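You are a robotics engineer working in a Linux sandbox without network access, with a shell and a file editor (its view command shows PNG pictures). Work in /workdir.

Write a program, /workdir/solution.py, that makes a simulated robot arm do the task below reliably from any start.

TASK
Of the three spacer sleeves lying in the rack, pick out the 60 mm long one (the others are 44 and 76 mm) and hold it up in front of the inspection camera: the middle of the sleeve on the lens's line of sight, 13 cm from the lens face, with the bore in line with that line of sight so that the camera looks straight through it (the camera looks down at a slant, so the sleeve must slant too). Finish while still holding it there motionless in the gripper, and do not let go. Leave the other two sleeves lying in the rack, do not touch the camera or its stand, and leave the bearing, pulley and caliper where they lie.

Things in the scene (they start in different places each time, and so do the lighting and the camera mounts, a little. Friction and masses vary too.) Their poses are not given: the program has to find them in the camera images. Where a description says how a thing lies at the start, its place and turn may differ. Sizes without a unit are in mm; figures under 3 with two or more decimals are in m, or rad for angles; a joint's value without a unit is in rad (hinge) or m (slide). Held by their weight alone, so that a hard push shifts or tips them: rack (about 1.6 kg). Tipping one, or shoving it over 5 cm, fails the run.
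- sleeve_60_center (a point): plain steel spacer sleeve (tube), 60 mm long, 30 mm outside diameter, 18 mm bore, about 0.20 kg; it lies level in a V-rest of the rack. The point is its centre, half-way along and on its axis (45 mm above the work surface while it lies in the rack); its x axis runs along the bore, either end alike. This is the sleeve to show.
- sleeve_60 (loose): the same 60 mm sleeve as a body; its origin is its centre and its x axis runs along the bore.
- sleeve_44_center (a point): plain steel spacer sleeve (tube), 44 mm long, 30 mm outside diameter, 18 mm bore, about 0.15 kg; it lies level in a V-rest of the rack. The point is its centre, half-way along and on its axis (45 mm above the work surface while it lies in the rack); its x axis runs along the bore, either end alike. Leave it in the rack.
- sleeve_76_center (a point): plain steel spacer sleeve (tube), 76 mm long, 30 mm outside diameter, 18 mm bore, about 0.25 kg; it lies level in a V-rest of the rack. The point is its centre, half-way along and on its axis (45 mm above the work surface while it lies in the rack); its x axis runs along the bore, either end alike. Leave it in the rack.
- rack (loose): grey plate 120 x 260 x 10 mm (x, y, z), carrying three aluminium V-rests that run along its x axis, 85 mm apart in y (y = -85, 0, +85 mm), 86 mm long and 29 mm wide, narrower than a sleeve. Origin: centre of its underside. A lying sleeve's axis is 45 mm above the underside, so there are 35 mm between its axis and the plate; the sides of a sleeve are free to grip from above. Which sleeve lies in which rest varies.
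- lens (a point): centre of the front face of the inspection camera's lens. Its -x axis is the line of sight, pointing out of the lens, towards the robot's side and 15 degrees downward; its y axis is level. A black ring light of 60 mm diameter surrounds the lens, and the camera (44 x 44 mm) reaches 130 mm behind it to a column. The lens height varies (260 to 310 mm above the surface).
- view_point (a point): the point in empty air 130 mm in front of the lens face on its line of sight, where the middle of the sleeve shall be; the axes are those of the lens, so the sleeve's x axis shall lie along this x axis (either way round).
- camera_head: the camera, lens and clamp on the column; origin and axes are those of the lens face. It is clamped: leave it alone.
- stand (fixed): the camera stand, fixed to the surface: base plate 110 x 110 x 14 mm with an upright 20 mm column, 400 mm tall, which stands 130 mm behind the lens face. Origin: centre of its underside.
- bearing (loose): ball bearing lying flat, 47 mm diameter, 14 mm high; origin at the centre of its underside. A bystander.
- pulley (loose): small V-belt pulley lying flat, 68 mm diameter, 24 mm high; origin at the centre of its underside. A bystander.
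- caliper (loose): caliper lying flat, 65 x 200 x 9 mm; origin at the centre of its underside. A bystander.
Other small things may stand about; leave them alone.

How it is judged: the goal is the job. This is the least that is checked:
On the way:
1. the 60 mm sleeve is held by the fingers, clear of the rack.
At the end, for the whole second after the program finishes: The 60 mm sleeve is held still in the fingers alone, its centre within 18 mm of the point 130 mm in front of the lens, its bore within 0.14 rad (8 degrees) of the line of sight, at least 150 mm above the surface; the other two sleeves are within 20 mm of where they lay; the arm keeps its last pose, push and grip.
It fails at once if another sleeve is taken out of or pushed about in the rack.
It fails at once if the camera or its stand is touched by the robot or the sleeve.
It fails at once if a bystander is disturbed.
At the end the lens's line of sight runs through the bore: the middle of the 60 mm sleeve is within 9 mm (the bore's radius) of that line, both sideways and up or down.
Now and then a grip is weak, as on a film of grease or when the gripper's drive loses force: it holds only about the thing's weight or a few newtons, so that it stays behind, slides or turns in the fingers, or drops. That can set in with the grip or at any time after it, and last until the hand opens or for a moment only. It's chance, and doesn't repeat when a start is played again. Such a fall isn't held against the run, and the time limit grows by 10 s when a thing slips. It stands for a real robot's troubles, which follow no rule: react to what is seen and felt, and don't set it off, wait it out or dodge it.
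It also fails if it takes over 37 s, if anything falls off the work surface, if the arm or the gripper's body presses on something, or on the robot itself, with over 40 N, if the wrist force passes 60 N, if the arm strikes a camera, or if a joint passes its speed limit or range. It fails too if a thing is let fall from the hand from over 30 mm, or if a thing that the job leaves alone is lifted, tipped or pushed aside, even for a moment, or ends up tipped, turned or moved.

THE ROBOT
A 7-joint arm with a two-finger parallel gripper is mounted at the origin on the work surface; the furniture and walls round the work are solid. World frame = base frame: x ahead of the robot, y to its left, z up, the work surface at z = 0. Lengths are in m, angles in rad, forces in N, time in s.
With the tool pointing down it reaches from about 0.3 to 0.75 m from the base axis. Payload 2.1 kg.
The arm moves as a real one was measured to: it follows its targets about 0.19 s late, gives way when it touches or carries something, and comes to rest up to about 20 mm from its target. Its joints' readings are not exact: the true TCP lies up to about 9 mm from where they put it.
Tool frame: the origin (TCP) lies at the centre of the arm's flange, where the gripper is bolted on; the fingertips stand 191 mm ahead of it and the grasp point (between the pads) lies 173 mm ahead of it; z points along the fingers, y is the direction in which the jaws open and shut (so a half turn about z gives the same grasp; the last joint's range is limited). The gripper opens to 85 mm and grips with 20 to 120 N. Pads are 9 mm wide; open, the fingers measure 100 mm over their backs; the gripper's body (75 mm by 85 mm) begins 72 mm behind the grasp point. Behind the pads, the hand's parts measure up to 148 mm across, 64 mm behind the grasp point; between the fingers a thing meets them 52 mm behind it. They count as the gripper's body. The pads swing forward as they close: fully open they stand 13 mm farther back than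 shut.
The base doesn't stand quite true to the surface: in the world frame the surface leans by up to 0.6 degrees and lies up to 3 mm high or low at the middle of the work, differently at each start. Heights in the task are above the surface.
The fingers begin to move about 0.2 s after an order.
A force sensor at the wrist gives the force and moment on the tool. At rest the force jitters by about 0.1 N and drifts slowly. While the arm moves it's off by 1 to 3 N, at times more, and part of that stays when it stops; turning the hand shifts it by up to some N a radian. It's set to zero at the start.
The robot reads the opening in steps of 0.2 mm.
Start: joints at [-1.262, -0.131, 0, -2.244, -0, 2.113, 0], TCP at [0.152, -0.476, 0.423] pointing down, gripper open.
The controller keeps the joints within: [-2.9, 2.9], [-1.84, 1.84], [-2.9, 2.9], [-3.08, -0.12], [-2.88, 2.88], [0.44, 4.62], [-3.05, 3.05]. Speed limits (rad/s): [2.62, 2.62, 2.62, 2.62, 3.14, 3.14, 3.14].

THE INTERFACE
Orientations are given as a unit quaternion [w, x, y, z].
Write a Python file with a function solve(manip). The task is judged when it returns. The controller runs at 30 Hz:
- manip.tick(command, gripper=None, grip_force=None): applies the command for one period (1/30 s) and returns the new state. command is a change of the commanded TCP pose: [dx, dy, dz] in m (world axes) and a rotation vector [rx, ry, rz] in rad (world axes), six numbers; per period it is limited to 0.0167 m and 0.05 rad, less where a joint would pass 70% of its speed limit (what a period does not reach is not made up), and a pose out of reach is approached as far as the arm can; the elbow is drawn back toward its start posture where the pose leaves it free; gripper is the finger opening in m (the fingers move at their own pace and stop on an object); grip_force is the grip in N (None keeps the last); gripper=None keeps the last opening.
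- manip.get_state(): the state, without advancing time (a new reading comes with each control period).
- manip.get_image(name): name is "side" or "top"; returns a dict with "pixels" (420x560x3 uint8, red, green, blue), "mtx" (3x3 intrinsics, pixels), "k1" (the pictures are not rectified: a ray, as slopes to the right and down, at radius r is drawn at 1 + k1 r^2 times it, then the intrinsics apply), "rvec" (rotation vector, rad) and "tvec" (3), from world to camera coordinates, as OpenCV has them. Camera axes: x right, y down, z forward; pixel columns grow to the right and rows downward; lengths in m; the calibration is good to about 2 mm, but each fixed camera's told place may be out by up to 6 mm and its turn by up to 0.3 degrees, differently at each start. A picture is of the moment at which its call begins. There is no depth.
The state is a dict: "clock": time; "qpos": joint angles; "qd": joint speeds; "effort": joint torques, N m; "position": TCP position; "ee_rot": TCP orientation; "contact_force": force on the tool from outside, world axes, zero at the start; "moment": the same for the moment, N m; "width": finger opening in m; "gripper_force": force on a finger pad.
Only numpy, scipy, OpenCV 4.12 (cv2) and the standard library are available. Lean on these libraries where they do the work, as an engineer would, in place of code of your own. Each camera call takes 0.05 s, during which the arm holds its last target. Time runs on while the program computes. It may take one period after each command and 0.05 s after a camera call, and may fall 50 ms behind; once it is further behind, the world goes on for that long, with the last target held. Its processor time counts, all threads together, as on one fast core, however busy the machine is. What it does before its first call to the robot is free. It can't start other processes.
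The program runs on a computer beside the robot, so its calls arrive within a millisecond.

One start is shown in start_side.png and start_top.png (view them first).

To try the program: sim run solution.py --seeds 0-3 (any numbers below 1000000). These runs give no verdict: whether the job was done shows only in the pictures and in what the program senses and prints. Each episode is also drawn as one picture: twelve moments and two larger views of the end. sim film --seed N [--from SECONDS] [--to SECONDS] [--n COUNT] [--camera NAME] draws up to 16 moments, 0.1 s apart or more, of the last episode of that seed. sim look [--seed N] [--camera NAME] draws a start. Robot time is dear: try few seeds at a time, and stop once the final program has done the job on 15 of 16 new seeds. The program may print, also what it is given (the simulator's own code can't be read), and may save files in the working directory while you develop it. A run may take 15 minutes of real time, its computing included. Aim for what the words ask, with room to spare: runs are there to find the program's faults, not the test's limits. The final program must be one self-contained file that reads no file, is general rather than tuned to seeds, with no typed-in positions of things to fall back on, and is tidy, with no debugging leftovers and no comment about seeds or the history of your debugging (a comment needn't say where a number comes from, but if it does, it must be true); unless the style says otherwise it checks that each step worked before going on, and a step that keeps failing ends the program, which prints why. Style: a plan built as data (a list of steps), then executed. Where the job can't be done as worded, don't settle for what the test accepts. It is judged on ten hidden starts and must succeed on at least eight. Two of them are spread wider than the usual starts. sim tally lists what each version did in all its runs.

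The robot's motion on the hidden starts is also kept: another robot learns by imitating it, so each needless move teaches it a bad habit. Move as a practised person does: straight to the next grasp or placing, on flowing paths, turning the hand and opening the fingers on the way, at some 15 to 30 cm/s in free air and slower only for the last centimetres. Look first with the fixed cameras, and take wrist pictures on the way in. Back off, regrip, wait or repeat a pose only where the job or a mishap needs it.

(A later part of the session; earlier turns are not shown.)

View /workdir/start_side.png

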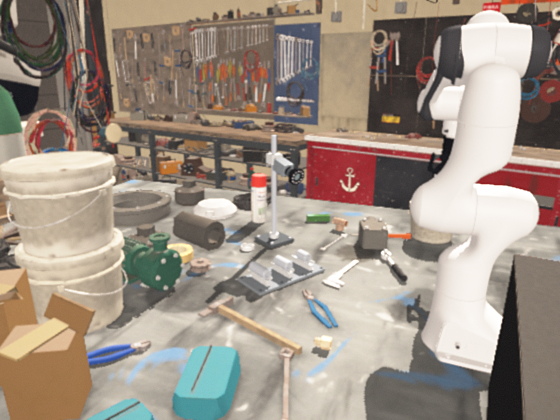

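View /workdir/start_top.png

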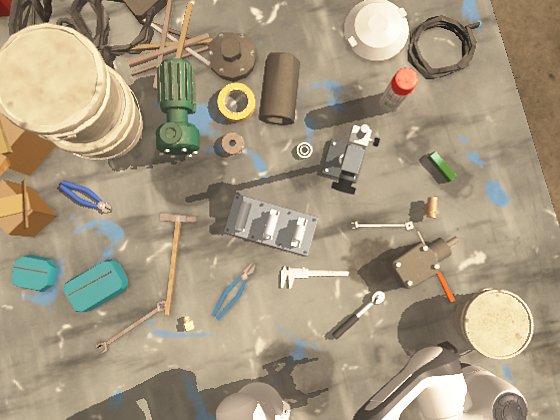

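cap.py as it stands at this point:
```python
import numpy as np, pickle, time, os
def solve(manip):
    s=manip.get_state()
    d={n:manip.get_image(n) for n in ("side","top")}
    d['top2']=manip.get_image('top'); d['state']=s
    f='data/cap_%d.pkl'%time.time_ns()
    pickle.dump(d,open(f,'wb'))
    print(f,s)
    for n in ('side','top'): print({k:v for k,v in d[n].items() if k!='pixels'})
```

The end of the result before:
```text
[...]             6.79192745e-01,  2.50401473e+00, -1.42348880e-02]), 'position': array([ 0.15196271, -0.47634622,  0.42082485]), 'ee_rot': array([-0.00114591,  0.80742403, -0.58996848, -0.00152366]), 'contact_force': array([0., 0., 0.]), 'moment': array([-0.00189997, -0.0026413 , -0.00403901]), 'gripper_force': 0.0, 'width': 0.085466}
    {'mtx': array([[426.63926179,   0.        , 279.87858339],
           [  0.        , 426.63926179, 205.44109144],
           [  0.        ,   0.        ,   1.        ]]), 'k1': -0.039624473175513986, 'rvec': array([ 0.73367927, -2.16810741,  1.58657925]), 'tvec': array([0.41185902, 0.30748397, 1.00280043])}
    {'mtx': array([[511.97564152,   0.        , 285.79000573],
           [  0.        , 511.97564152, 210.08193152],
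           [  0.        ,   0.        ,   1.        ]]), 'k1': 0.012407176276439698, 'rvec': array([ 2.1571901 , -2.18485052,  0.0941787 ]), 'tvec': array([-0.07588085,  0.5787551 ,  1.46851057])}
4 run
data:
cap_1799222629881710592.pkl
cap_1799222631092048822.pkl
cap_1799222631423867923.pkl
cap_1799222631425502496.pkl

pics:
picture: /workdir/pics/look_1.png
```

```bash
cd /workdir; rm data/*; sed -i '/for n in (.side.,.top.): print/d; s/print(f,s)/print(f)/' cap.py; sim run cap.py --seeds 0-15 > cap.log; cat > ren.py <<'E'
import re,os,sys
t=open(sys.argv[1]).read()
for s,f in re.findall(r'seed (\d+):.*?(data/cap_\d+\.pkl)',t,re.S): os.rename(f,f'data/s{s}.pkl')
E
python ren.py cap.log; ls data pics; cat > mont.py <<'E'
import pickle,cv2,numpy as np
for n,(x0,y0,x1,y1) in dict(top=(150,80,430,330),side=(160,90,440,340)).items():
  for g in range(2):
    ims=[]
    for s in range(g*8,g*8+8):
        d=pickle.load(open(f'data/s{s}.pkl','rb'))
        ims.append(cv2.resize(d[n]['pixels'][y0:y1,x0:x1,::-1],None,fx=1.7,fy=1.7,interpolation=cv2.INTER_CUBIC))
    cv2.imwrite(f'pics/m_{n}{g}.png',np.vstack([np.hstack(ims[:4]),np.hstack(ims[4:])]))
E
python mont.py
```

View /workdir/pics/m_top0.png

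View /workdir/pics/m_side0.png

View /workdir/pics/look_1.png

```text
data:
s0.pkl
s1.pkl
s10.pkl
s11.pkl
s12.pkl
s13.pkl
s14.pkl
s15.pkl
s2.pkl
s3.pkl
s4.pkl
s5.pkl
s6.pkl
s7.pkl
s8.pkl
s9.pkl

pics:
look_1.png
```

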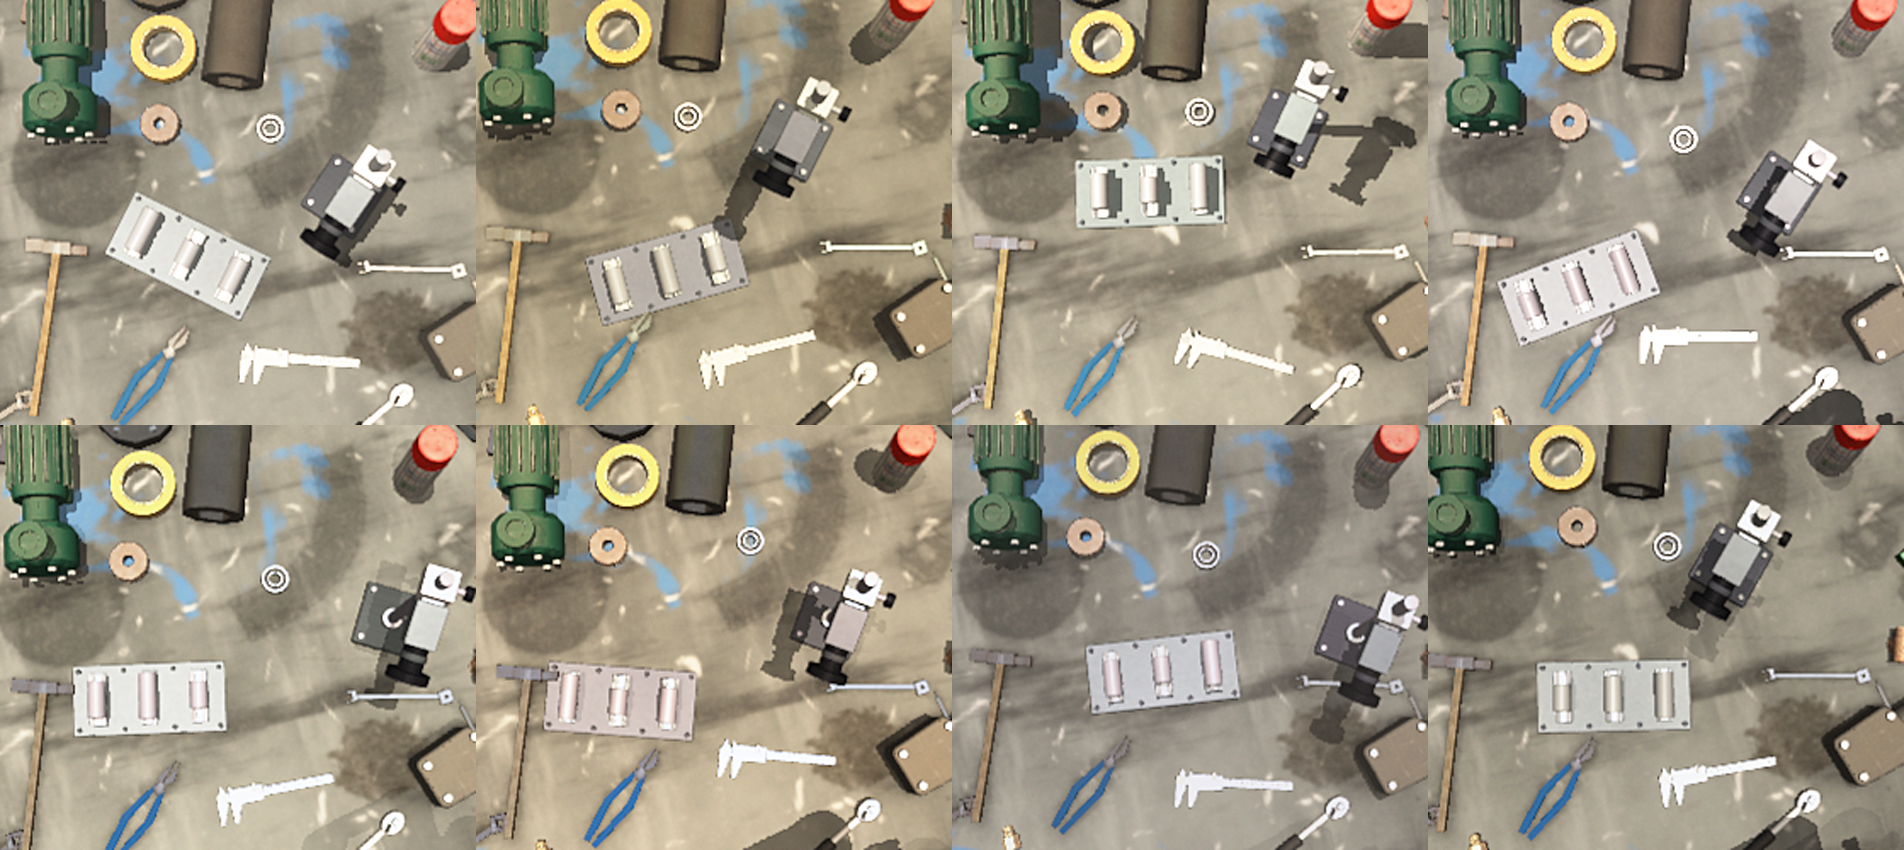

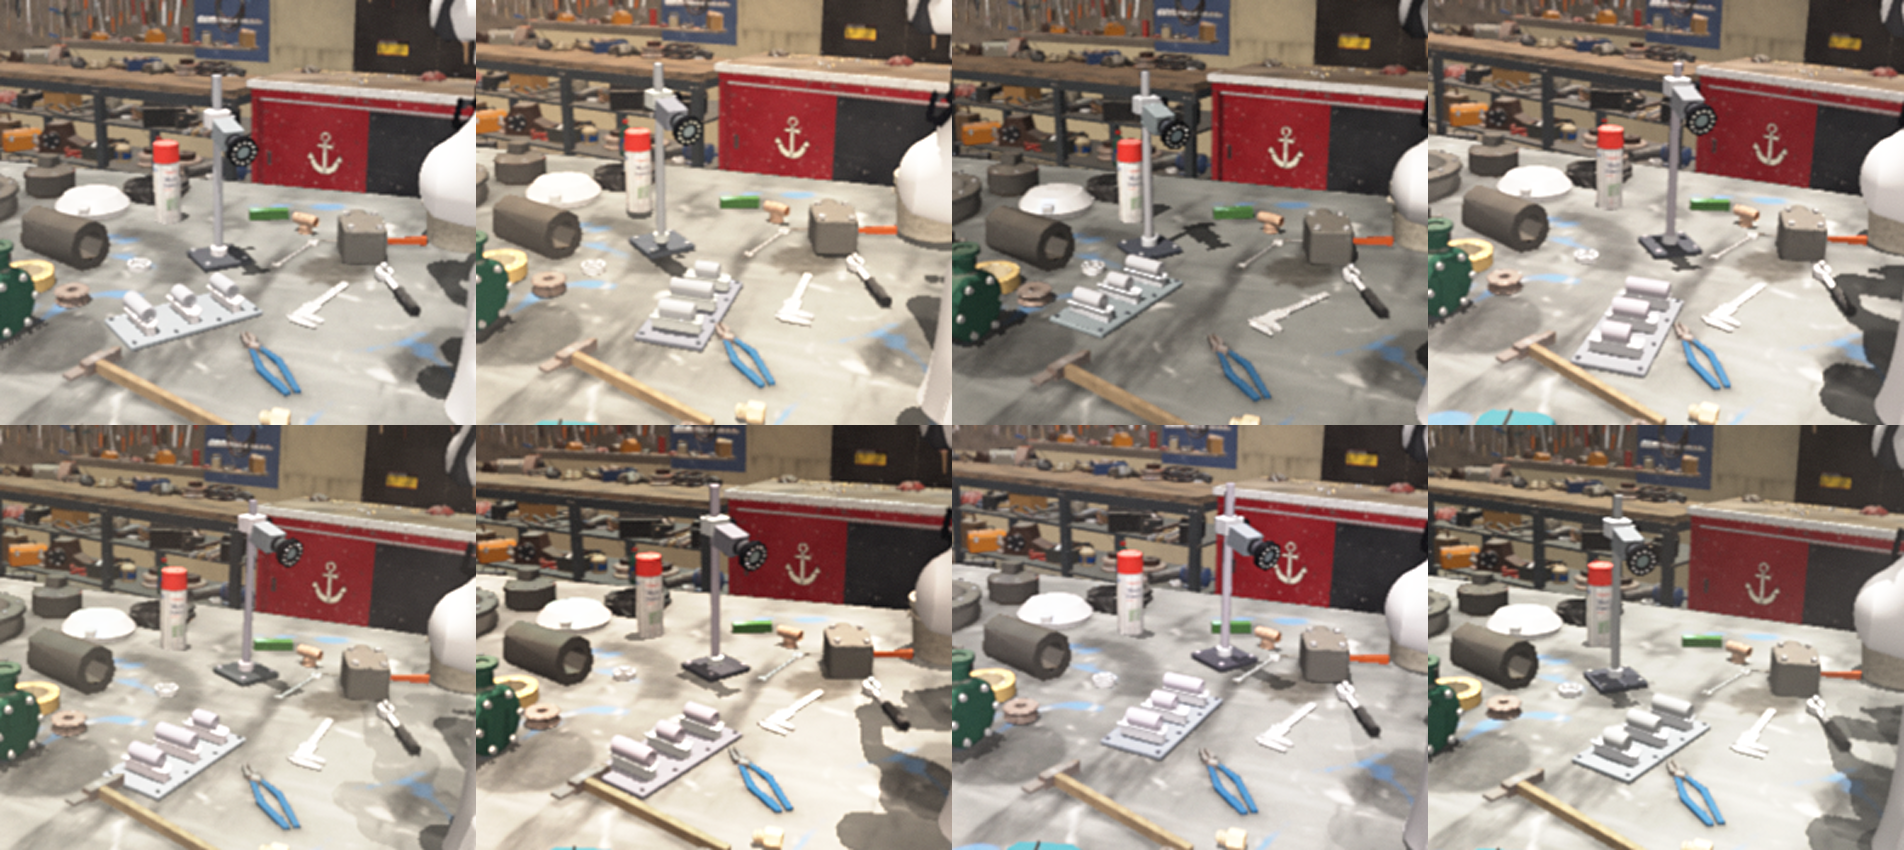

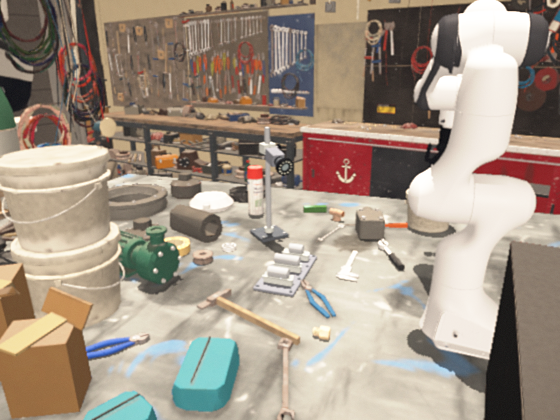

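```bash
cd /workdir; cat > zoom.py <<'E'
import pickle,cv2,numpy as np
def crop(s,n,x,y,w,h,f):
    d=pickle.load(open(f'data/s{s}.pkl','rb'))
    return cv2.resize(d[n]['pixels'][y:y+h,x:x+w,::-1],None,fx=f,fy=f,interpolation=cv2.INTER_CUBIC)
cv2.imwrite('pics/z1.png',np.hstack([crop(0,'top',320,155,80,90,9),crop(4,'top',352,152,80,90,9)]))
cv2.imwrite('pics/z2.png',np.hstack([crop(0,'side',262,125,70,130,8),crop(4,'side',278,125,70,130,8),crop(6,'side',295,115,70,130,8)]))
cv2.imwrite('pics/z3.png',np.vstack([np.hstack([crop(0,'top',205,188,110,85,8),crop(1,'top',208,195,110,85,8)]),np.hstack([crop(0,'side',212,230,110,75,8),crop(1,'side',228,230,110,75,8)])]))
for s in range(4):
  d=pickle.load(open(f'data/s{s}.pkl','rb'))
  for n in('top','side'):
    R=cv2.Rodrigues(d[n]['rvec'])[0];print(n,-R.T@d[n]['tvec'],R[2])
  print(np.std(d['top']['pixels'].astype(float)-d['top2']['pixels']))
E
python zoom.py
```

View /workdir/pics/z1.png

View /workdir/pics/z2.png

View /workdir/pics/z3.png

View /workdir/pics/m_top1.png

```text
top [ 0.45329644 -0.07670013  1.50233145] [ 0.09944486  0.00401333 -0.99503498]
side [-0.16605571  0.94291374  0.59424546] [ 0.54702767 -0.78080206 -0.30184246]
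1.3960695464175292
top [ 0.46519543 -0.07821     1.49588947] [ 0.06682833 -0.00713499 -0.99773898]
side [-0.14350819  0.95153184  0.61416375] [ 0.52510273 -0.78735824 -0.32300792]
1.4218099967259163
top [ 0.43640343 -0.0971243   1.52307137] [ 0.09823716  0.00972247 -0.99511554]
side [-0.14456245  0.94193639  0.60927694] [ 0.5555911  -0.77127682 -0.31056498]
1.4051535817147665
top [ 0.4392736  -0.09134766  1.51523364] [ 0.09261465  0.00541738 -0.99568729]
side [-0.17246654  0.94196931  0.5939125 ] [ 0.56247755 -0.76713546 -0.30841885]
1.3974792704706342
```

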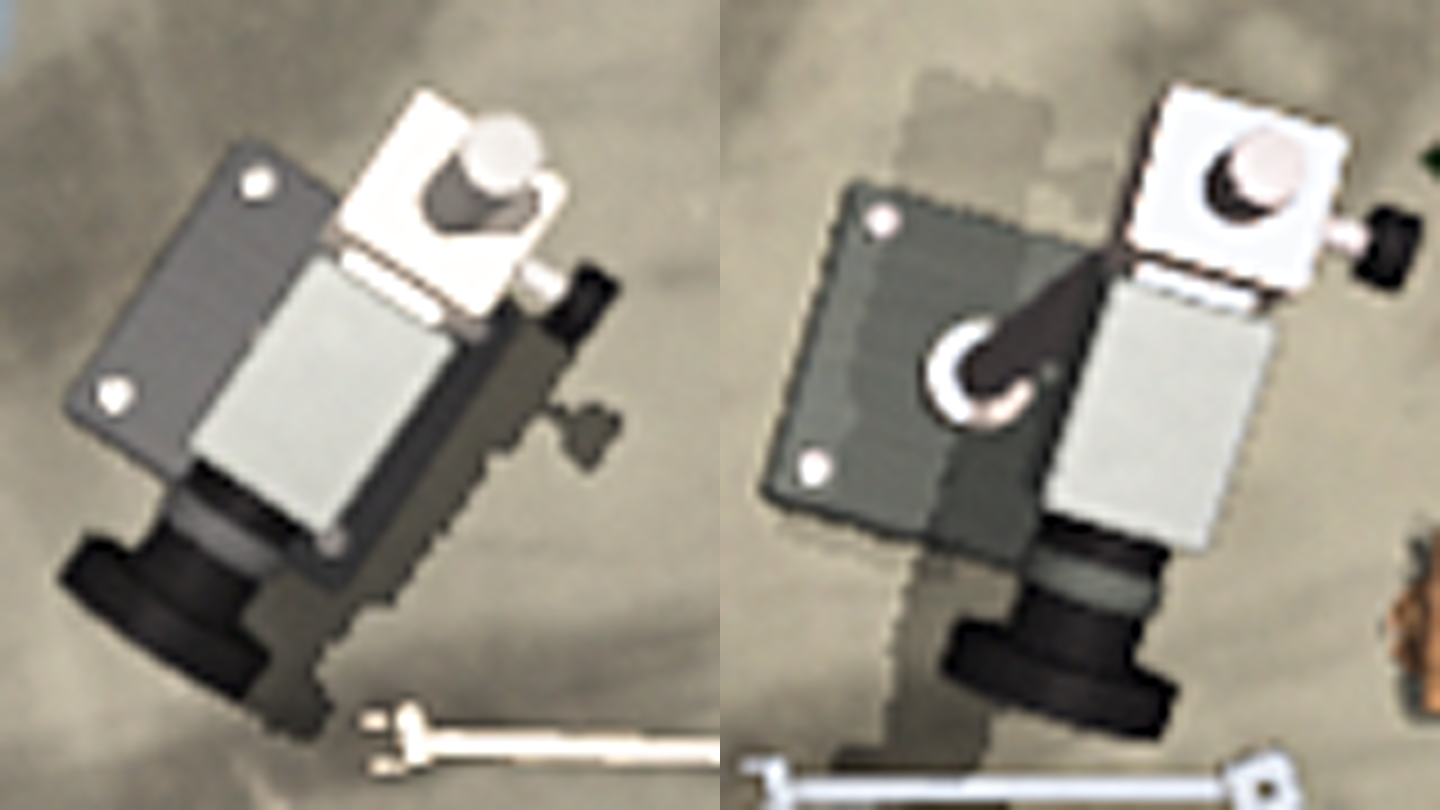

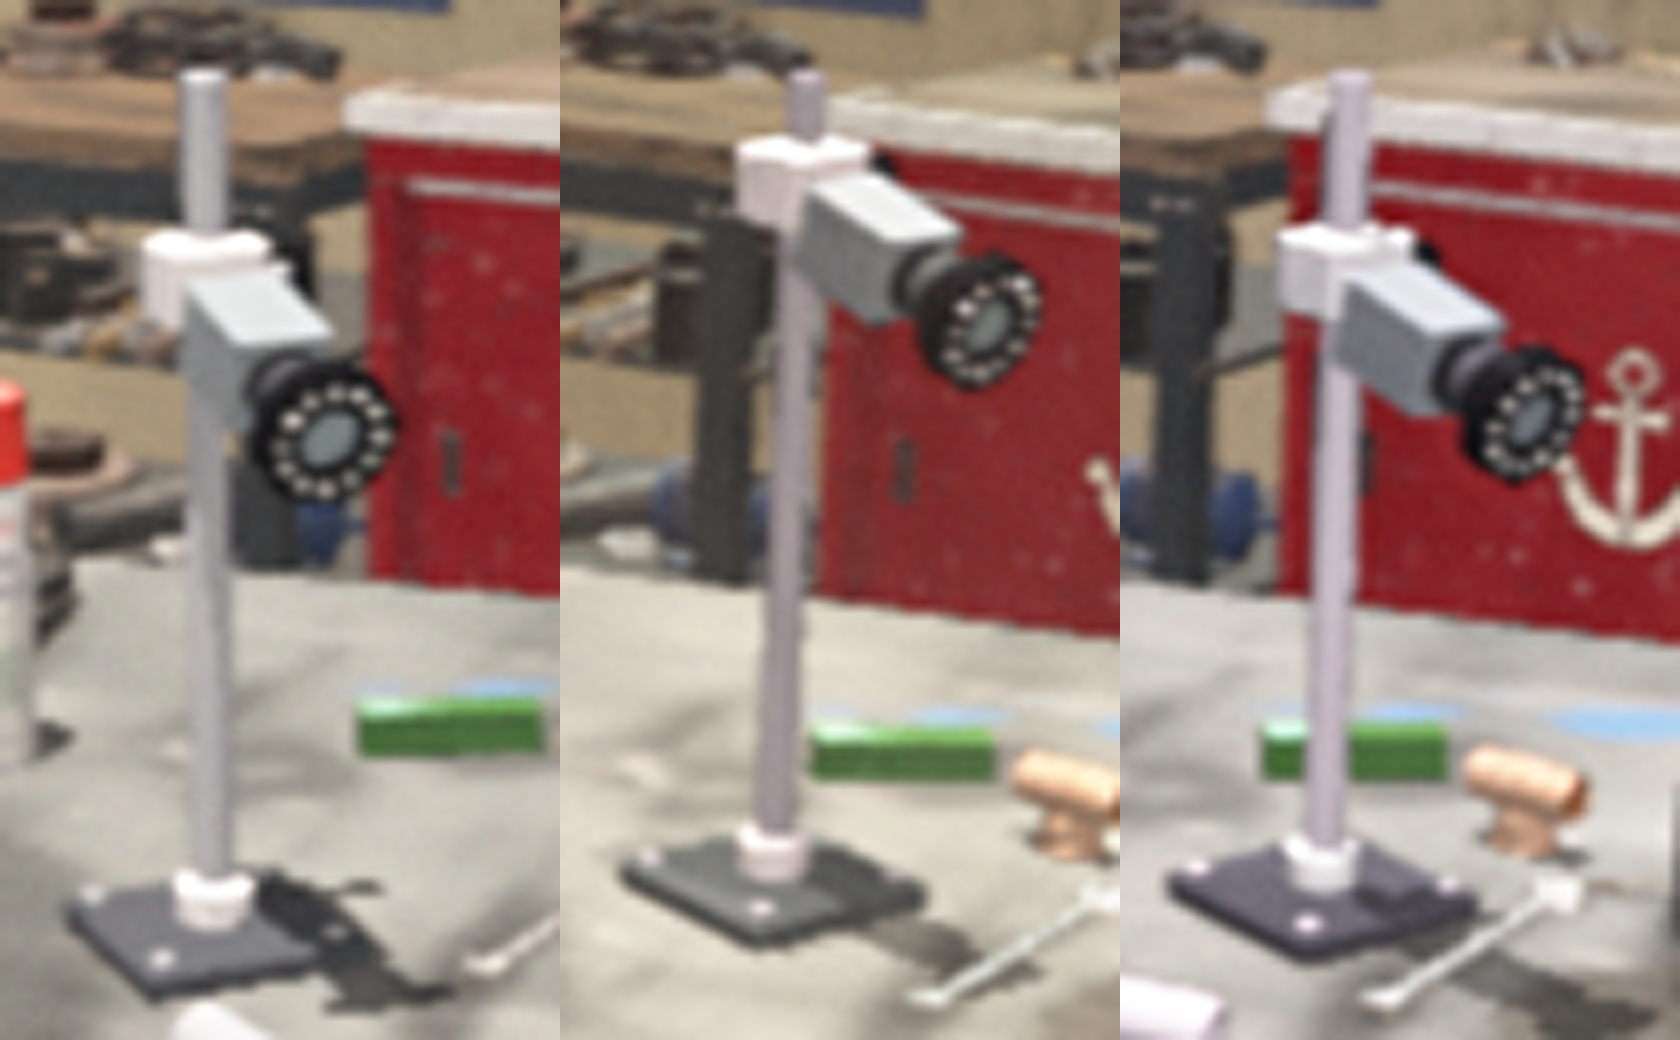

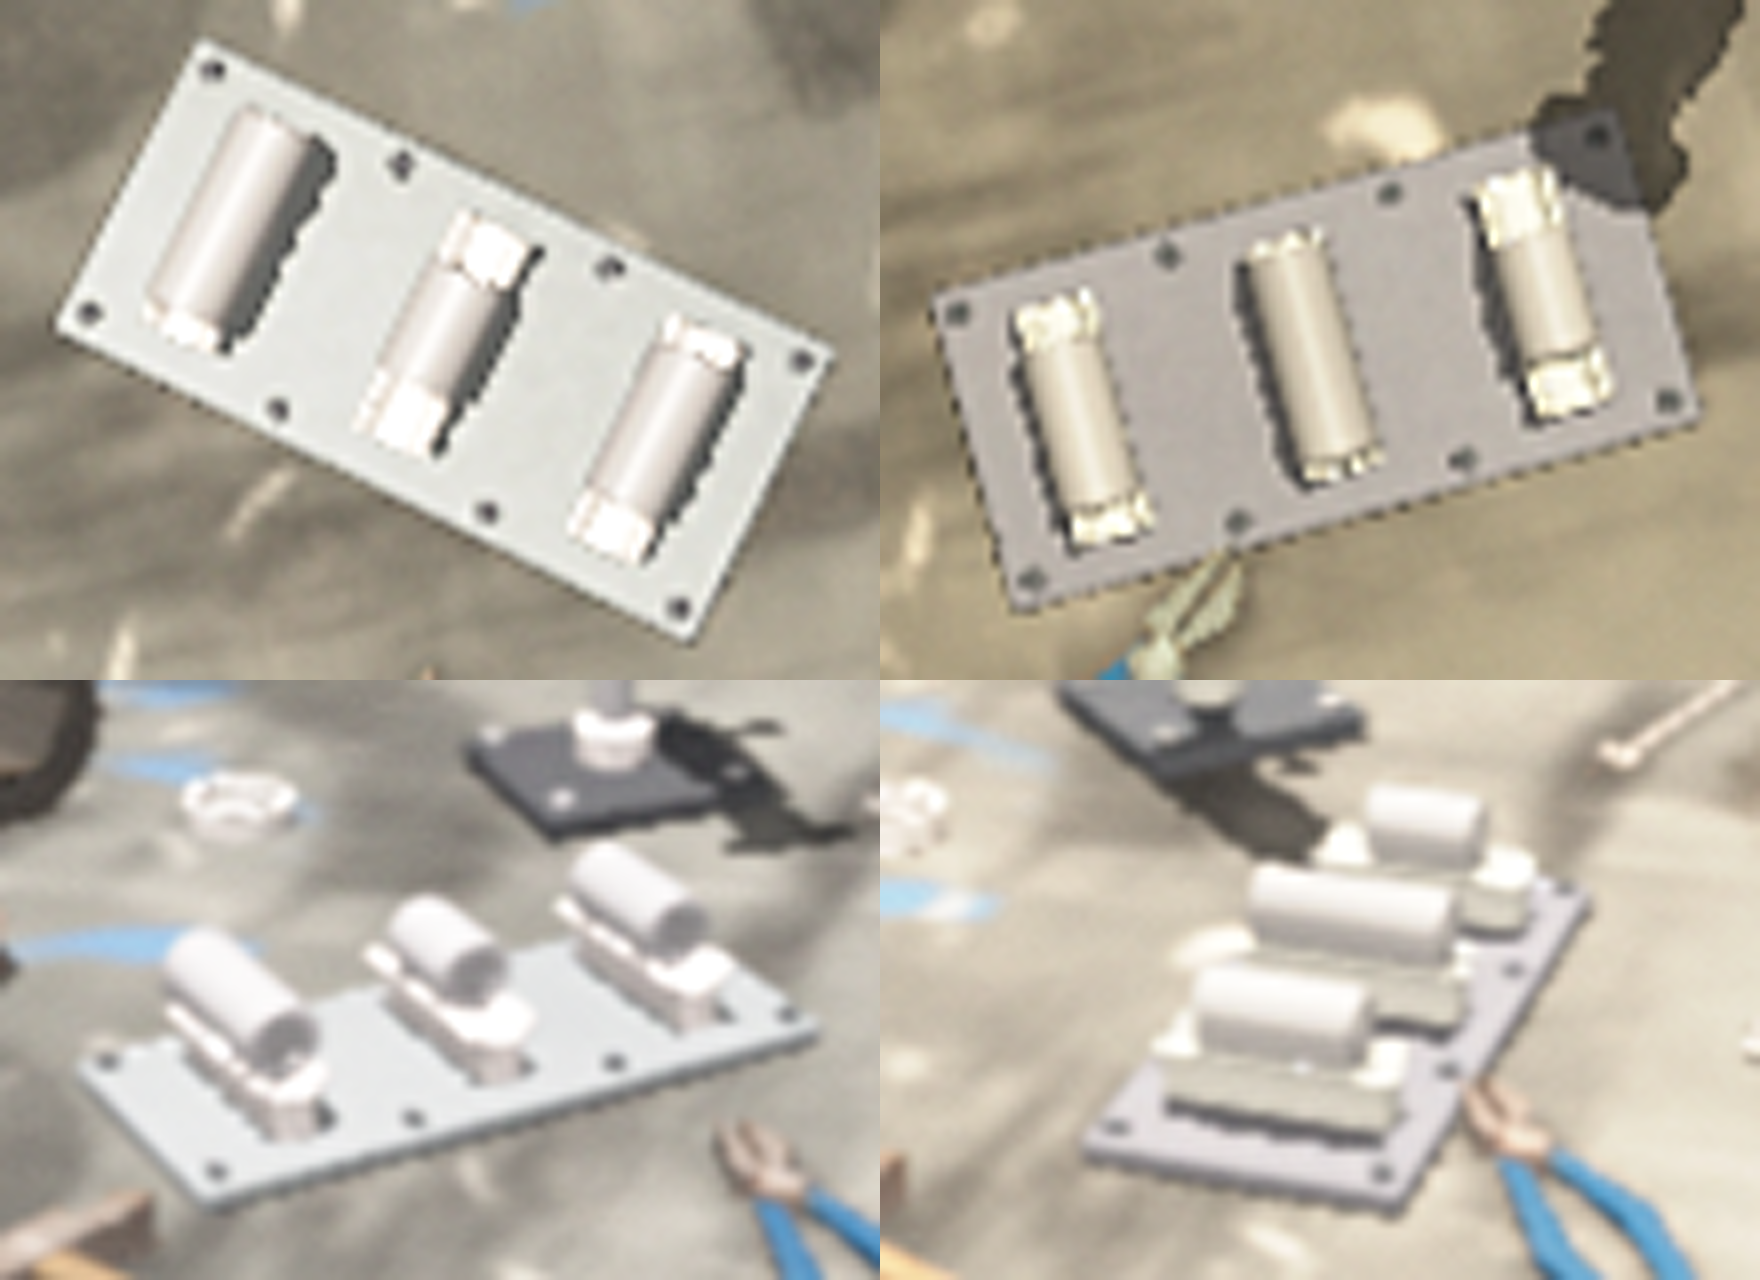

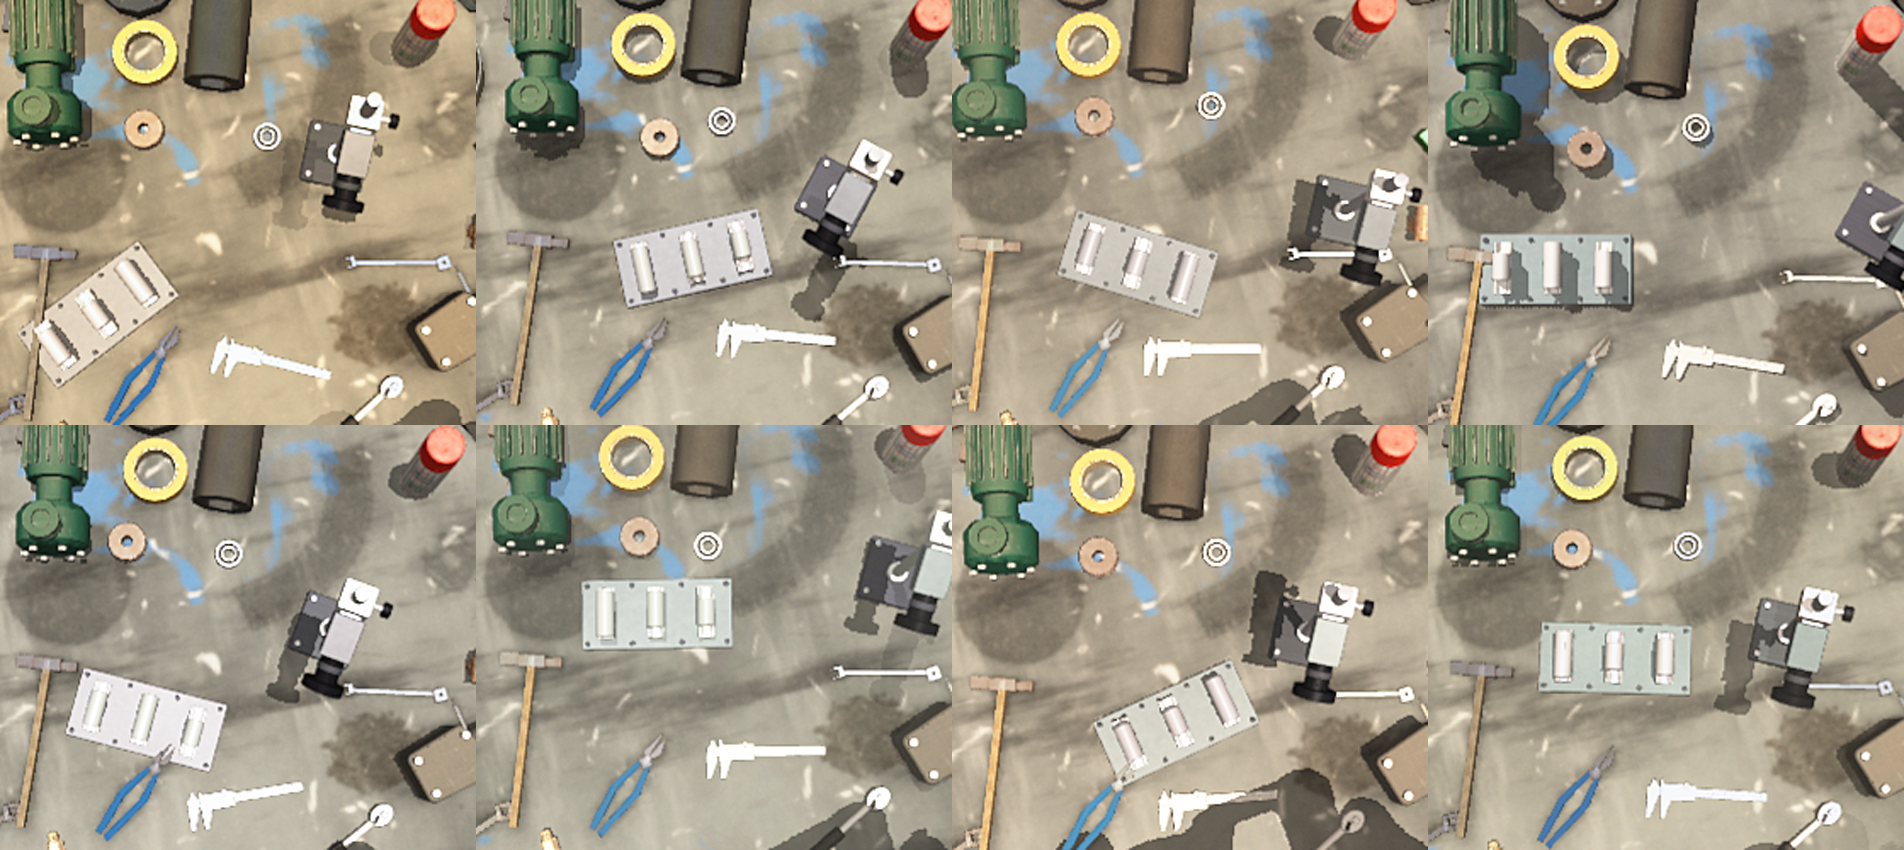

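```bash
cd /workdir; cat > vis.py <<'E'
import cv2
import numpy as np
from scipy.spatial.transform import Rotation

MM = 1e-3
UP = np.array([0.0, 0.0, 1.0])

def rot(vector):
    return cv2.Rodrigues(np.asarray(vector, float))[0]

def frame(position=(0, 0, 0), rotation=np.eye(3)):
    pose = np.eye(4)
    pose[:3, :3], pose[:3, 3] = rotation, position
    return pose

def unit(v):
    return v / np.linalg.norm(v, axis=-1, keepdims=True)

class View:
    def __init__(self, shot):
        self.image = shot["pixels"].astype(np.float32)
        self.mtx, self.k1 = shot["mtx"], shot["k1"]
        self.told = rot(shot["rvec"])
        self.told_eye = -self.told.T @ shot["tvec"]
        self.correct(np.zeros(6))
    def correct(self, error):
        self.eye = self.told_eye + error[:3]
        self.rotation = rot(error[3:]) @ self.told
    def project(self, points):
        local = (points - self.eye) @ self.rotation.T
        ray = local[..., :2] / local[..., 2:]
        ray = ray * (1 + self.k1 * (ray ** 2).sum(-1, keepdims=True))
        return ray * np.diag(self.mtx)[:2] + self.mtx[:2, 2]
    def sample(self, pixels, image=None):
        return cv2.remap(self.image if image is None else image, pixels.astype(np.float32), None, cv2.INTER_CUBIC, borderMode=cv2.BORDER_REPLICATE)

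AXES = {"x": np.eye(3)[:, [1, 2, 0]], "y": np.eye(3)[:, [2, 0, 1]], "z": np.eye(3)}
def box(centre, size):
    return "box", frame(np.array(centre) * MM, np.diag(size) * MM / 2)
def rod(centre, axis, diameter, length):
    return "rod", frame(np.array(centre) * MM, AXES[axis] * [diameter, diameter, length] * MM / 2)
def placed(pose, solids):
    return [(kind, pose @ shape) for kind, shape in solids]

def apply(pose, points):
    return points @ pose[:3, :3].T + pose[:3, 3]

def spaced(length, step, margin):
    usable = max(length - 2 * margin, 0)
    count = int(usable / step) + 1
    return ((np.arange(count) + 0.5) / count * 2 - 1) * usable / length

def solid_edges(kind, shape, eye, step):
    eye = apply(np.linalg.inv(shape), eye)
    size = 2 * np.linalg.norm(shape[:3, :3], axis=0)
    points, tangents = [np.zeros((0, 3))], [np.zeros((0, 3))]
    def line(start, axis):
        along = np.eye(3)[axis]
        t = spaced(size[axis], step, 2.5 * MM)
        points.append(start + t[:, None] * along)
        tangents.append(np.tile(along, (len(t), 1)))
    if kind == "box":
        for axis in range(3):
            i, j = (axis + 1) % 3, (axis + 2) % 3
            for a, b in ((1, 1), (1, -1), (-1, 1), (-1, -1)):
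                if a * eye[i] > 1 or b * eye[j] > 1:
                    line(a * np.eye(3)[i] + b * np.eye(3)[j], axis)
    else:
        count = max(8, int(np.pi * size[0] / step))
        angle = np.arange(count) * 2 * np.pi / count
        ring = np.c_[np.cos(angle), np.sin(angle), np.zeros(count)]
        for end in (1, -1):
            seen = (ring @ eye > 1) | (end * eye[2] > 1)
            points.append(ring[seen] + end * UP)
            tangents.append(np.cross(UP, ring[seen]))
        away = np.hypot(*eye[:2])
        if away > 1:
            for sign in (1, -1):
                a = np.arctan2(eye[1], eye[0]) + sign * np.arccos(1 / away)
                line(np.array([np.cos(a), np.sin(a), 0]), 2)
    return np.vstack(points), np.vstack(tangents)

def hidden(points, eye, solids):
    """Which points have one of the solids between them and the eye."""
    blocked = np.zeros(len(points), bool)
    for kind, shape in solids:
        inverse = np.linalg.inv(shape)
        start = apply(inverse, points)
        ray = apply(inverse, eye) - start + 1e-9
        a, b = (-0.99 - start) / ray, (0.99 - start) / ray
        enter, leave = np.minimum(a, b), np.maximum(a, b)
        if kind == "rod":
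            square = (ray[:, :2] ** 2).sum(1)
            mid = -(start[:, :2] * ray[:, :2]).sum(1) / square
            half = mid ** 2 - ((start[:, :2] ** 2).sum(1) - 0.98) / square
            half = np.sqrt(np.maximum(half, 0))
            enter[:, :2], leave[:, :2] = (mid - half)[:, None], (mid + half)[:, None]
        blocked |= leave.min(1) > np.maximum(enter.max(1), 0)
    return blocked

class Outline:
    def __init__(self, view, solids, screens=(), step=4 * MM):
        edges = [solid_edges(kind, shape, view.eye, step) for kind, shape in solids]
        self.view = view
        self.owner = np.concatenate([np.full(len(p), i) for i, (p, _) in enumerate(edges)])
        self.local = np.vstack([p for p, _ in edges])
        ahead = self.local + 0.01 * np.vstack([t for _, t in edges])
        points = self.points(solids)
        self.pixels = view.project(points)
        along = unit(view.project(self.points(solids, ahead)) - self.pixels)
        self.normal = along[:, ::-1] * [1, -1]
        self.keep(~hidden(points, view.eye, [*solids, *screens]))
    def keep(self, mask):
        self.owner, self.local, self.pixels, self.normal = self.owner[mask], self.local[mask], self.pixels[mask], self.normal[mask]
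    def points(self, solids, local=None):
        shapes = np.array([shape for _, shape in solids])[self.owner]
        return np.einsum("nij,nj->ni", shapes[:, :3, :3], self.local if local is None else local) + shapes[:, :3, 3]
    def match(self, reach):
        if not len(self.pixels):
            self.weight = self.target = np.zeros(0); return
        offsets = np.arange(-reach - 1, reach + 1.01, 0.25)
        colours = self.view.sample(self.pixels[:, None] + offsets[:, None] * self.normal[:, None])
        slope = np.linalg.norm(colours[:, 4:] - colours[:, :-4], axis=2) / np.sqrt(3)
        before, here, after = slope[:, :-2], slope[:, 1:-1], slope[:, 2:]
        offsets = offsets[3:-3]
        strength = here / (here + 15) * (here > 5) * (here >= before) * (here > after)
        score = strength * np.exp(-(offsets / reach) ** 2)
        best = np.arange(len(score)), score.argmax(1)
        fine = (after - before)[best] / np.maximum(2 * (2 * here - before - after)[best], 1e-6)
        self.weight = strength[best]
        self.target = (self.pixels * self.normal).sum(1) + offsets[best[1]] + 0.25 * np.clip(fine, -.5, .5)
    def misfit(self, solids):
        return (self.view.project(self.points(solids)) * self.normal).sum(1) - self.target

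def fit(build, guess, spread, views, reaches, screens=(), mean=None):
    mean = np.array(guess if mean is None else mean, float)
    spread = np.array(spread, float)
    x = (np.array(guess) - mean) / spread
    for reach in reaches:
        solids = build(mean + x * spread)
        outlines = [Outline(view, solids, screens) for view in views]
        for outline in outlines:
            outline.match(reach)
        def misfit(x):
            solids = build(mean + x * spread)
            return np.concatenate([o.misfit(solids) for o in outlines])
        weight = np.concatenate([o.weight for o in outlines])
        r = misfit(x)
        jac = np.array([(misfit(x + 1e-3 * e) - r) / 1e-3 for e in np.eye(len(x))]).T
        dx = np.zeros(len(x))
        for _ in range(6):
            w = weight / (1 + ((r + jac @ dx) / (0.3 * reach)) ** 2) ** 2
            info = jac.T @ (w[:, None] * jac) + np.eye(len(x))
            dx = -np.linalg.solve(info, jac.T @ (w * r) + x)
        x = x + dx
    solids = build(mean + x * spread)
    support = [float(np.mean((np.abs(o.misfit(solids)) < 0.6) & (o.weight > 0))) if len(o.weight) else 0. for o in outlines]
    return mean + x * spread, support

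def plan_view(view, height, cell):
    xs, ys = np.arange(0.2, 0.9, cell), np.arange(-0.6, 0.6, cell)
    grid = np.dstack([*np.meshgrid(xs, ys, indexing="ij"), np.full((len(xs), len(ys)), height)])
    return view.sample(view.project(grid)), grid

BOLTS = np.array([(x, y) for x in (-51, 51) for y in (-121, -42.5, 42.5, 121)])
def spot_rack(top):
    cell = 2.5 * MM
    image, grid = plan_view(top, 0.011, cell)
    grey = np.log(image.mean(2).clip(0) + 20)
    disc = cv2.getStructuringElement(cv2.MORPH_ELLIPSE, (7, 7))
    dots = cv2.GaussianBlur(cv2.morphologyEx(grey, cv2.MORPH_BLACKHAT, disc), None, 0.8)
    dots = np.clip(dots - cv2.blur(dots, (9, 9)), 0, 0.2)
    pad = 56
    padded = np.pad(dots, pad)
    best = (0, None)
    for yaw in np.radians(np.arange(-90, 90, 1.0)):
        shifts = np.rint(BOLTS @ rot(yaw * UP)[:2, :2].T * MM / cell).astype(int) + pad
        score = sum(padded[i:i + dots.shape[0], j:j + dots.shape[1]] for i, j in shifts)
        _, peak, _, (j, i) = cv2.minMaxLoc(score)
        if peak > best[0]:
            best = peak, [*grid[i, j, :2], yaw]
    return best

def draw(view, solids, screens=(), f=7, pad=8, centre=None, half=None):
    o = Outline(view, solids, screens, step=3*MM)
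    c = (o.pixels.min(0)+o.pixels.max(0))/2 if centre is None else view.project(centre)
    x0,y0 = (c-half).astype(int)
    M=np.array([[f,0,-x0*f],[0,f,-y0*f]],float)
    im=cv2.warpAffine(view.image.clip(0,255).astype(np.uint8)[...,::-1],M,(2*half[0]*f,2*half[1]*f),flags=cv2.INTER_CUBIC)
    for p in o.pixels:
        cv2.circle(im,tuple(np.rint((p-[x0,y0])*f).astype(int)),1,(0,255,0),-1)
    return im
E
cat > t1.py <<'E'
from vis import *
import pickle,time
def spot_head(top):
    cell=3*MM
    image,grid=plan_view(top,0.305,cell)
    grey=np.sqrt(image.mean(2).clip(0,200))
    # x0,x1,halfwidth,tone
    n=36
    u,v=np.meshgrid(*[np.arange(-n,n+1)*3.0]*2,indexing='ij')
    best=(-1,None)
    for yaw in np.radians(np.arange(-80,81,5)):
        x=u*np.cos(yaw)+v*np.sin(yaw)+70; y=np.abs(-u*np.sin(yaw)+v*np.cos(yaw))
        t=np.zeros_like(x)
        t[(x>-22)&(x<45)&(y<42)]=0.6
        t[(x>-6)&(x<8)&(y<30)]=-1.2
        t[(x>0)&(x<40)&(y<17)]=-1.2
        t[(x>40)&(x<150)&(y<21)]=0.6
        t[t!=0]-=t[t!=0].mean()
        s=cv2.filter2D(grey,-1,(t/np.abs(t).sum()).astype(np.float32))
        _,pk,_,(j,i)=cv2.minMaxLoc(s)
        if pk>best[0]: best=pk,[*(grid[i,j,:2]+0.06*np.array([np.cos(yaw),np.sin(yaw)])),yaw]
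    return best
if __name__=='__main__':
  for s in range(16):
    d=pickle.load(open(f'data/s{s}.pkl','rb')); top=View(d['top'])
    t=time.time(); a=spot_rack(top); t1=time.time(); b=spot_head(top)
    print(s,round(a[0],2),np.round(a[1],3),round(b[0],2),np.round(b[1],3),round(t1-t,3),round(time.time()-t1,3))
E
python t1.py
```

```text
0 1.6 [ 0.545  0.002 -0.471] 3.09 [ 0.648 -0.268 -0.611] 0.113 0.529
1 1.55 [ 0.483 -0.018  0.244] 2.81 [ 0.708 -0.243 -0.524] 0.09 0.536
2 1.6 [ 0.64  -0.028  0.   ] 2.9 [ 0.749 -0.271 -0.436] 0.153 0.556
3 1.6 [0.468 0.055 0.367] 2.77 [ 0.63  -0.298 -0.611] 0.098 0.593
4 1.6 [0.523 0.047 0.   ] 3.26 [ 0.239 -0.56  -1.222] 0.125 0.612
5 1.6 [ 0.503  0.065 -0.105] 3.21 [ 0.635 -0.31  -0.436] 0.111 0.646
6 1.6 [ 0.535 -0.058  0.122] 2.38 [ 0.611 -0.394 -0.436] 0.113 0.663
7 1.6 [ 0.493 -0.033  0.   ] 2.77 [ 0.72  -0.24  -0.524] 0.116 0.681
8 1.6 [0.445 0.137 0.611] 3.24 [ 0.711 -0.283 -0.262] 0.126 0.66
9 1.6 [ 0.533 -0.04   0.227] 3.2 [ 0.648 -0.294 -0.524] 0.132 0.712
10 1.57 [ 0.513 -0.025 -0.314] 2.91 [ 0.598 -0.393 -0.349] 0.113 0.571
11 1.6 [0.523 0.095 0.   ] 3.05 [ 0.609 -0.453 -0.524] 0.088 0.535
12 1.53 [ 0.463  0.055 -0.227] 3.48 [ 0.628 -0.261 -0.349] 0.085 0.508
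13 1.6 [0.633 0.01  0.   ] 2.63 [ 0.697 -0.411 -0.349] 0.086 0.528
14 1.6 [ 0.478 -0.063  0.419] 3.03 [ 0.627 -0.289 -0.262] 0.093 0.528
15 1.58 [ 0.57   0.002 -0.035] 2.49 [ 0.607 -0.303 -0.349] 0.087 0.519
```

```bash
cd /workdir; cat > t2.py <<'E'
from vis import *
from t1 import spot_head
import pickle,time
D=dict(back=130,ring_x=6,ring_d=60,ring_l=12,bar_d=32,foc_x=30,foc_d=36,foc_l=10,body_x=75,body_l=62,body_w=44,body_h=44,
 cl_z=34,cl_x=44,cl_y=44,cl_h=40,col_top=400,col_d=20,col_z=24,collar_d=34,collar_h=20,knob_y=-44,knob_d=22,knob_l=14,glass_d=24,glass_x=0,bolt=42,bolt_d=11,bolt_h=4,base=110,base_h=14)
def stand(p,D=D):
    x,y,yaw,h=p[:4]; z=p[4] if len(p)>4 else 0
    g=type('G',(),D)
    foot=frame((x,y,z),rot(yaw*UP))
    lens=foot@frame((-g.back*MM,0,h),rot([0,-np.radians(15),0]))
    cz=h/MM+g.cl_z
    return placed(lens,[rod((g.ring_x,0,0),'x',g.ring_d,g.ring_l),rod((25,0,0),'x',g.bar_d,40),rod((g.foc_x,0,0),'x',g.foc_d,g.foc_l),
        box((g.body_x,0,0),(g.body_l,g.body_w,g.body_h)),rod((g.ring_x-g.ring_l/2,0,0),'x',g.glass_d,.5)])+placed(foot,[
        box((0,0,cz),(g.cl_x,g.cl_y,g.cl_h)),rod((0,0,g.col_top/2+7),'z',g.col_d,g.col_top-14),rod((0,0,14+g.collar_h/2),'z',g.collar_d,g.collar_h),
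        rod((0,g.knob_y,cz),'y',g.knob_d,g.knob_l),box((0,0,g.base_h/2),(g.base,g.base,g.base_h))])
if __name__=='__main__':
  ims=[];res={}
  for s in [0,1,2,3,5,6,7,8,9,10,11,12,13,14,15]:
    d=pickle.load(open(f'data/s{s}.pkl','rb')); top=View(d['top']); side=View(d['side'])
    b=spot_head(top)[1]
    best=None
    for h in (0.265,0.275,0.285,.295,0.305):
        p,sup=fit(stand,[*b,h],[.02,.02,.1,.02],[top,side],(5,4,3,2,2))
        if best is None or sum(sup)>sum(best[1]): best=p,sup
    print(s,np.round(b,3),best[0].round(4),np.round(best[1],2)); res[s]=best[0]
    if len(ims)<3: ims.append(np.vstack([draw(top,stand(best[0]),half=(42,48),f=6),draw(side,stand(best[0]),half=(42,64),f=6)]))
  cv2.imwrite('pics/z1.png',np.hstack(ims)); pickle.dump(res,open('data/stand0.pkl','wb'))
E
python t2.py
```

View /workdir/pics/z1.png

```text
0 [ 0.648 -0.268 -0.611] [ 0.6482 -0.2673 -0.5959  0.2674] [0.69 0.49]
1 [ 0.708 -0.243 -0.524] [ 0.7071 -0.2382 -0.4748  0.2864] [0.64 0.52]
2 [ 0.749 -0.271 -0.436] [ 0.7523 -0.2748 -0.4555  0.2775] [0.6  0.53]
3 [ 0.63  -0.298 -0.611] [ 0.6299 -0.2945 -0.5904  0.3109] [0.55 0.72]
5 [ 0.635 -0.31  -0.436] [ 0.6382 -0.3044 -0.3863  0.2724] [0.58 0.61]
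6 [ 0.611 -0.394 -0.436] [ 0.6093 -0.39   -0.361   0.272 ] [0.65 0.64]
7 [ 0.72  -0.24  -0.524] [ 0.7193 -0.2389 -0.5123  0.2919] [0.56 0.6 ]
8 [ 0.711 -0.283 -0.262] [ 0.7101 -0.2823 -0.2362  0.2739] [0.67 0.52]
9 [ 0.648 -0.294 -0.524] [ 0.6476 -0.2907 -0.4918  0.2865] [0.67 0.55]
10 [ 0.598 -0.393 -0.349] [ 0.5969 -0.3848 -0.2624  0.2912] [0.57 0.39]
11 [ 0.609 -0.453 -0.524] [ 0.6056 -0.4534 -0.5279  0.2929] [0.71 0.36]
12 [ 0.628 -0.261 -0.349] [ 0.6292 -0.2574 -0.3342  0.3106] [0.57 0.65]
13 [ 0.697 -0.411 -0.349] [ 0.6949 -0.4078 -0.3444  0.3067] [0.39 0.53]
14 [ 0.627 -0.289 -0.262] [ 0.6237 -0.2858 -0.2542  0.3002] [0.75 0.38]
15 [ 0.607 -0.303 -0.349] [ 0.6071 -0.2958 -0.2706  0.277 ] [0.53 0.57]
```

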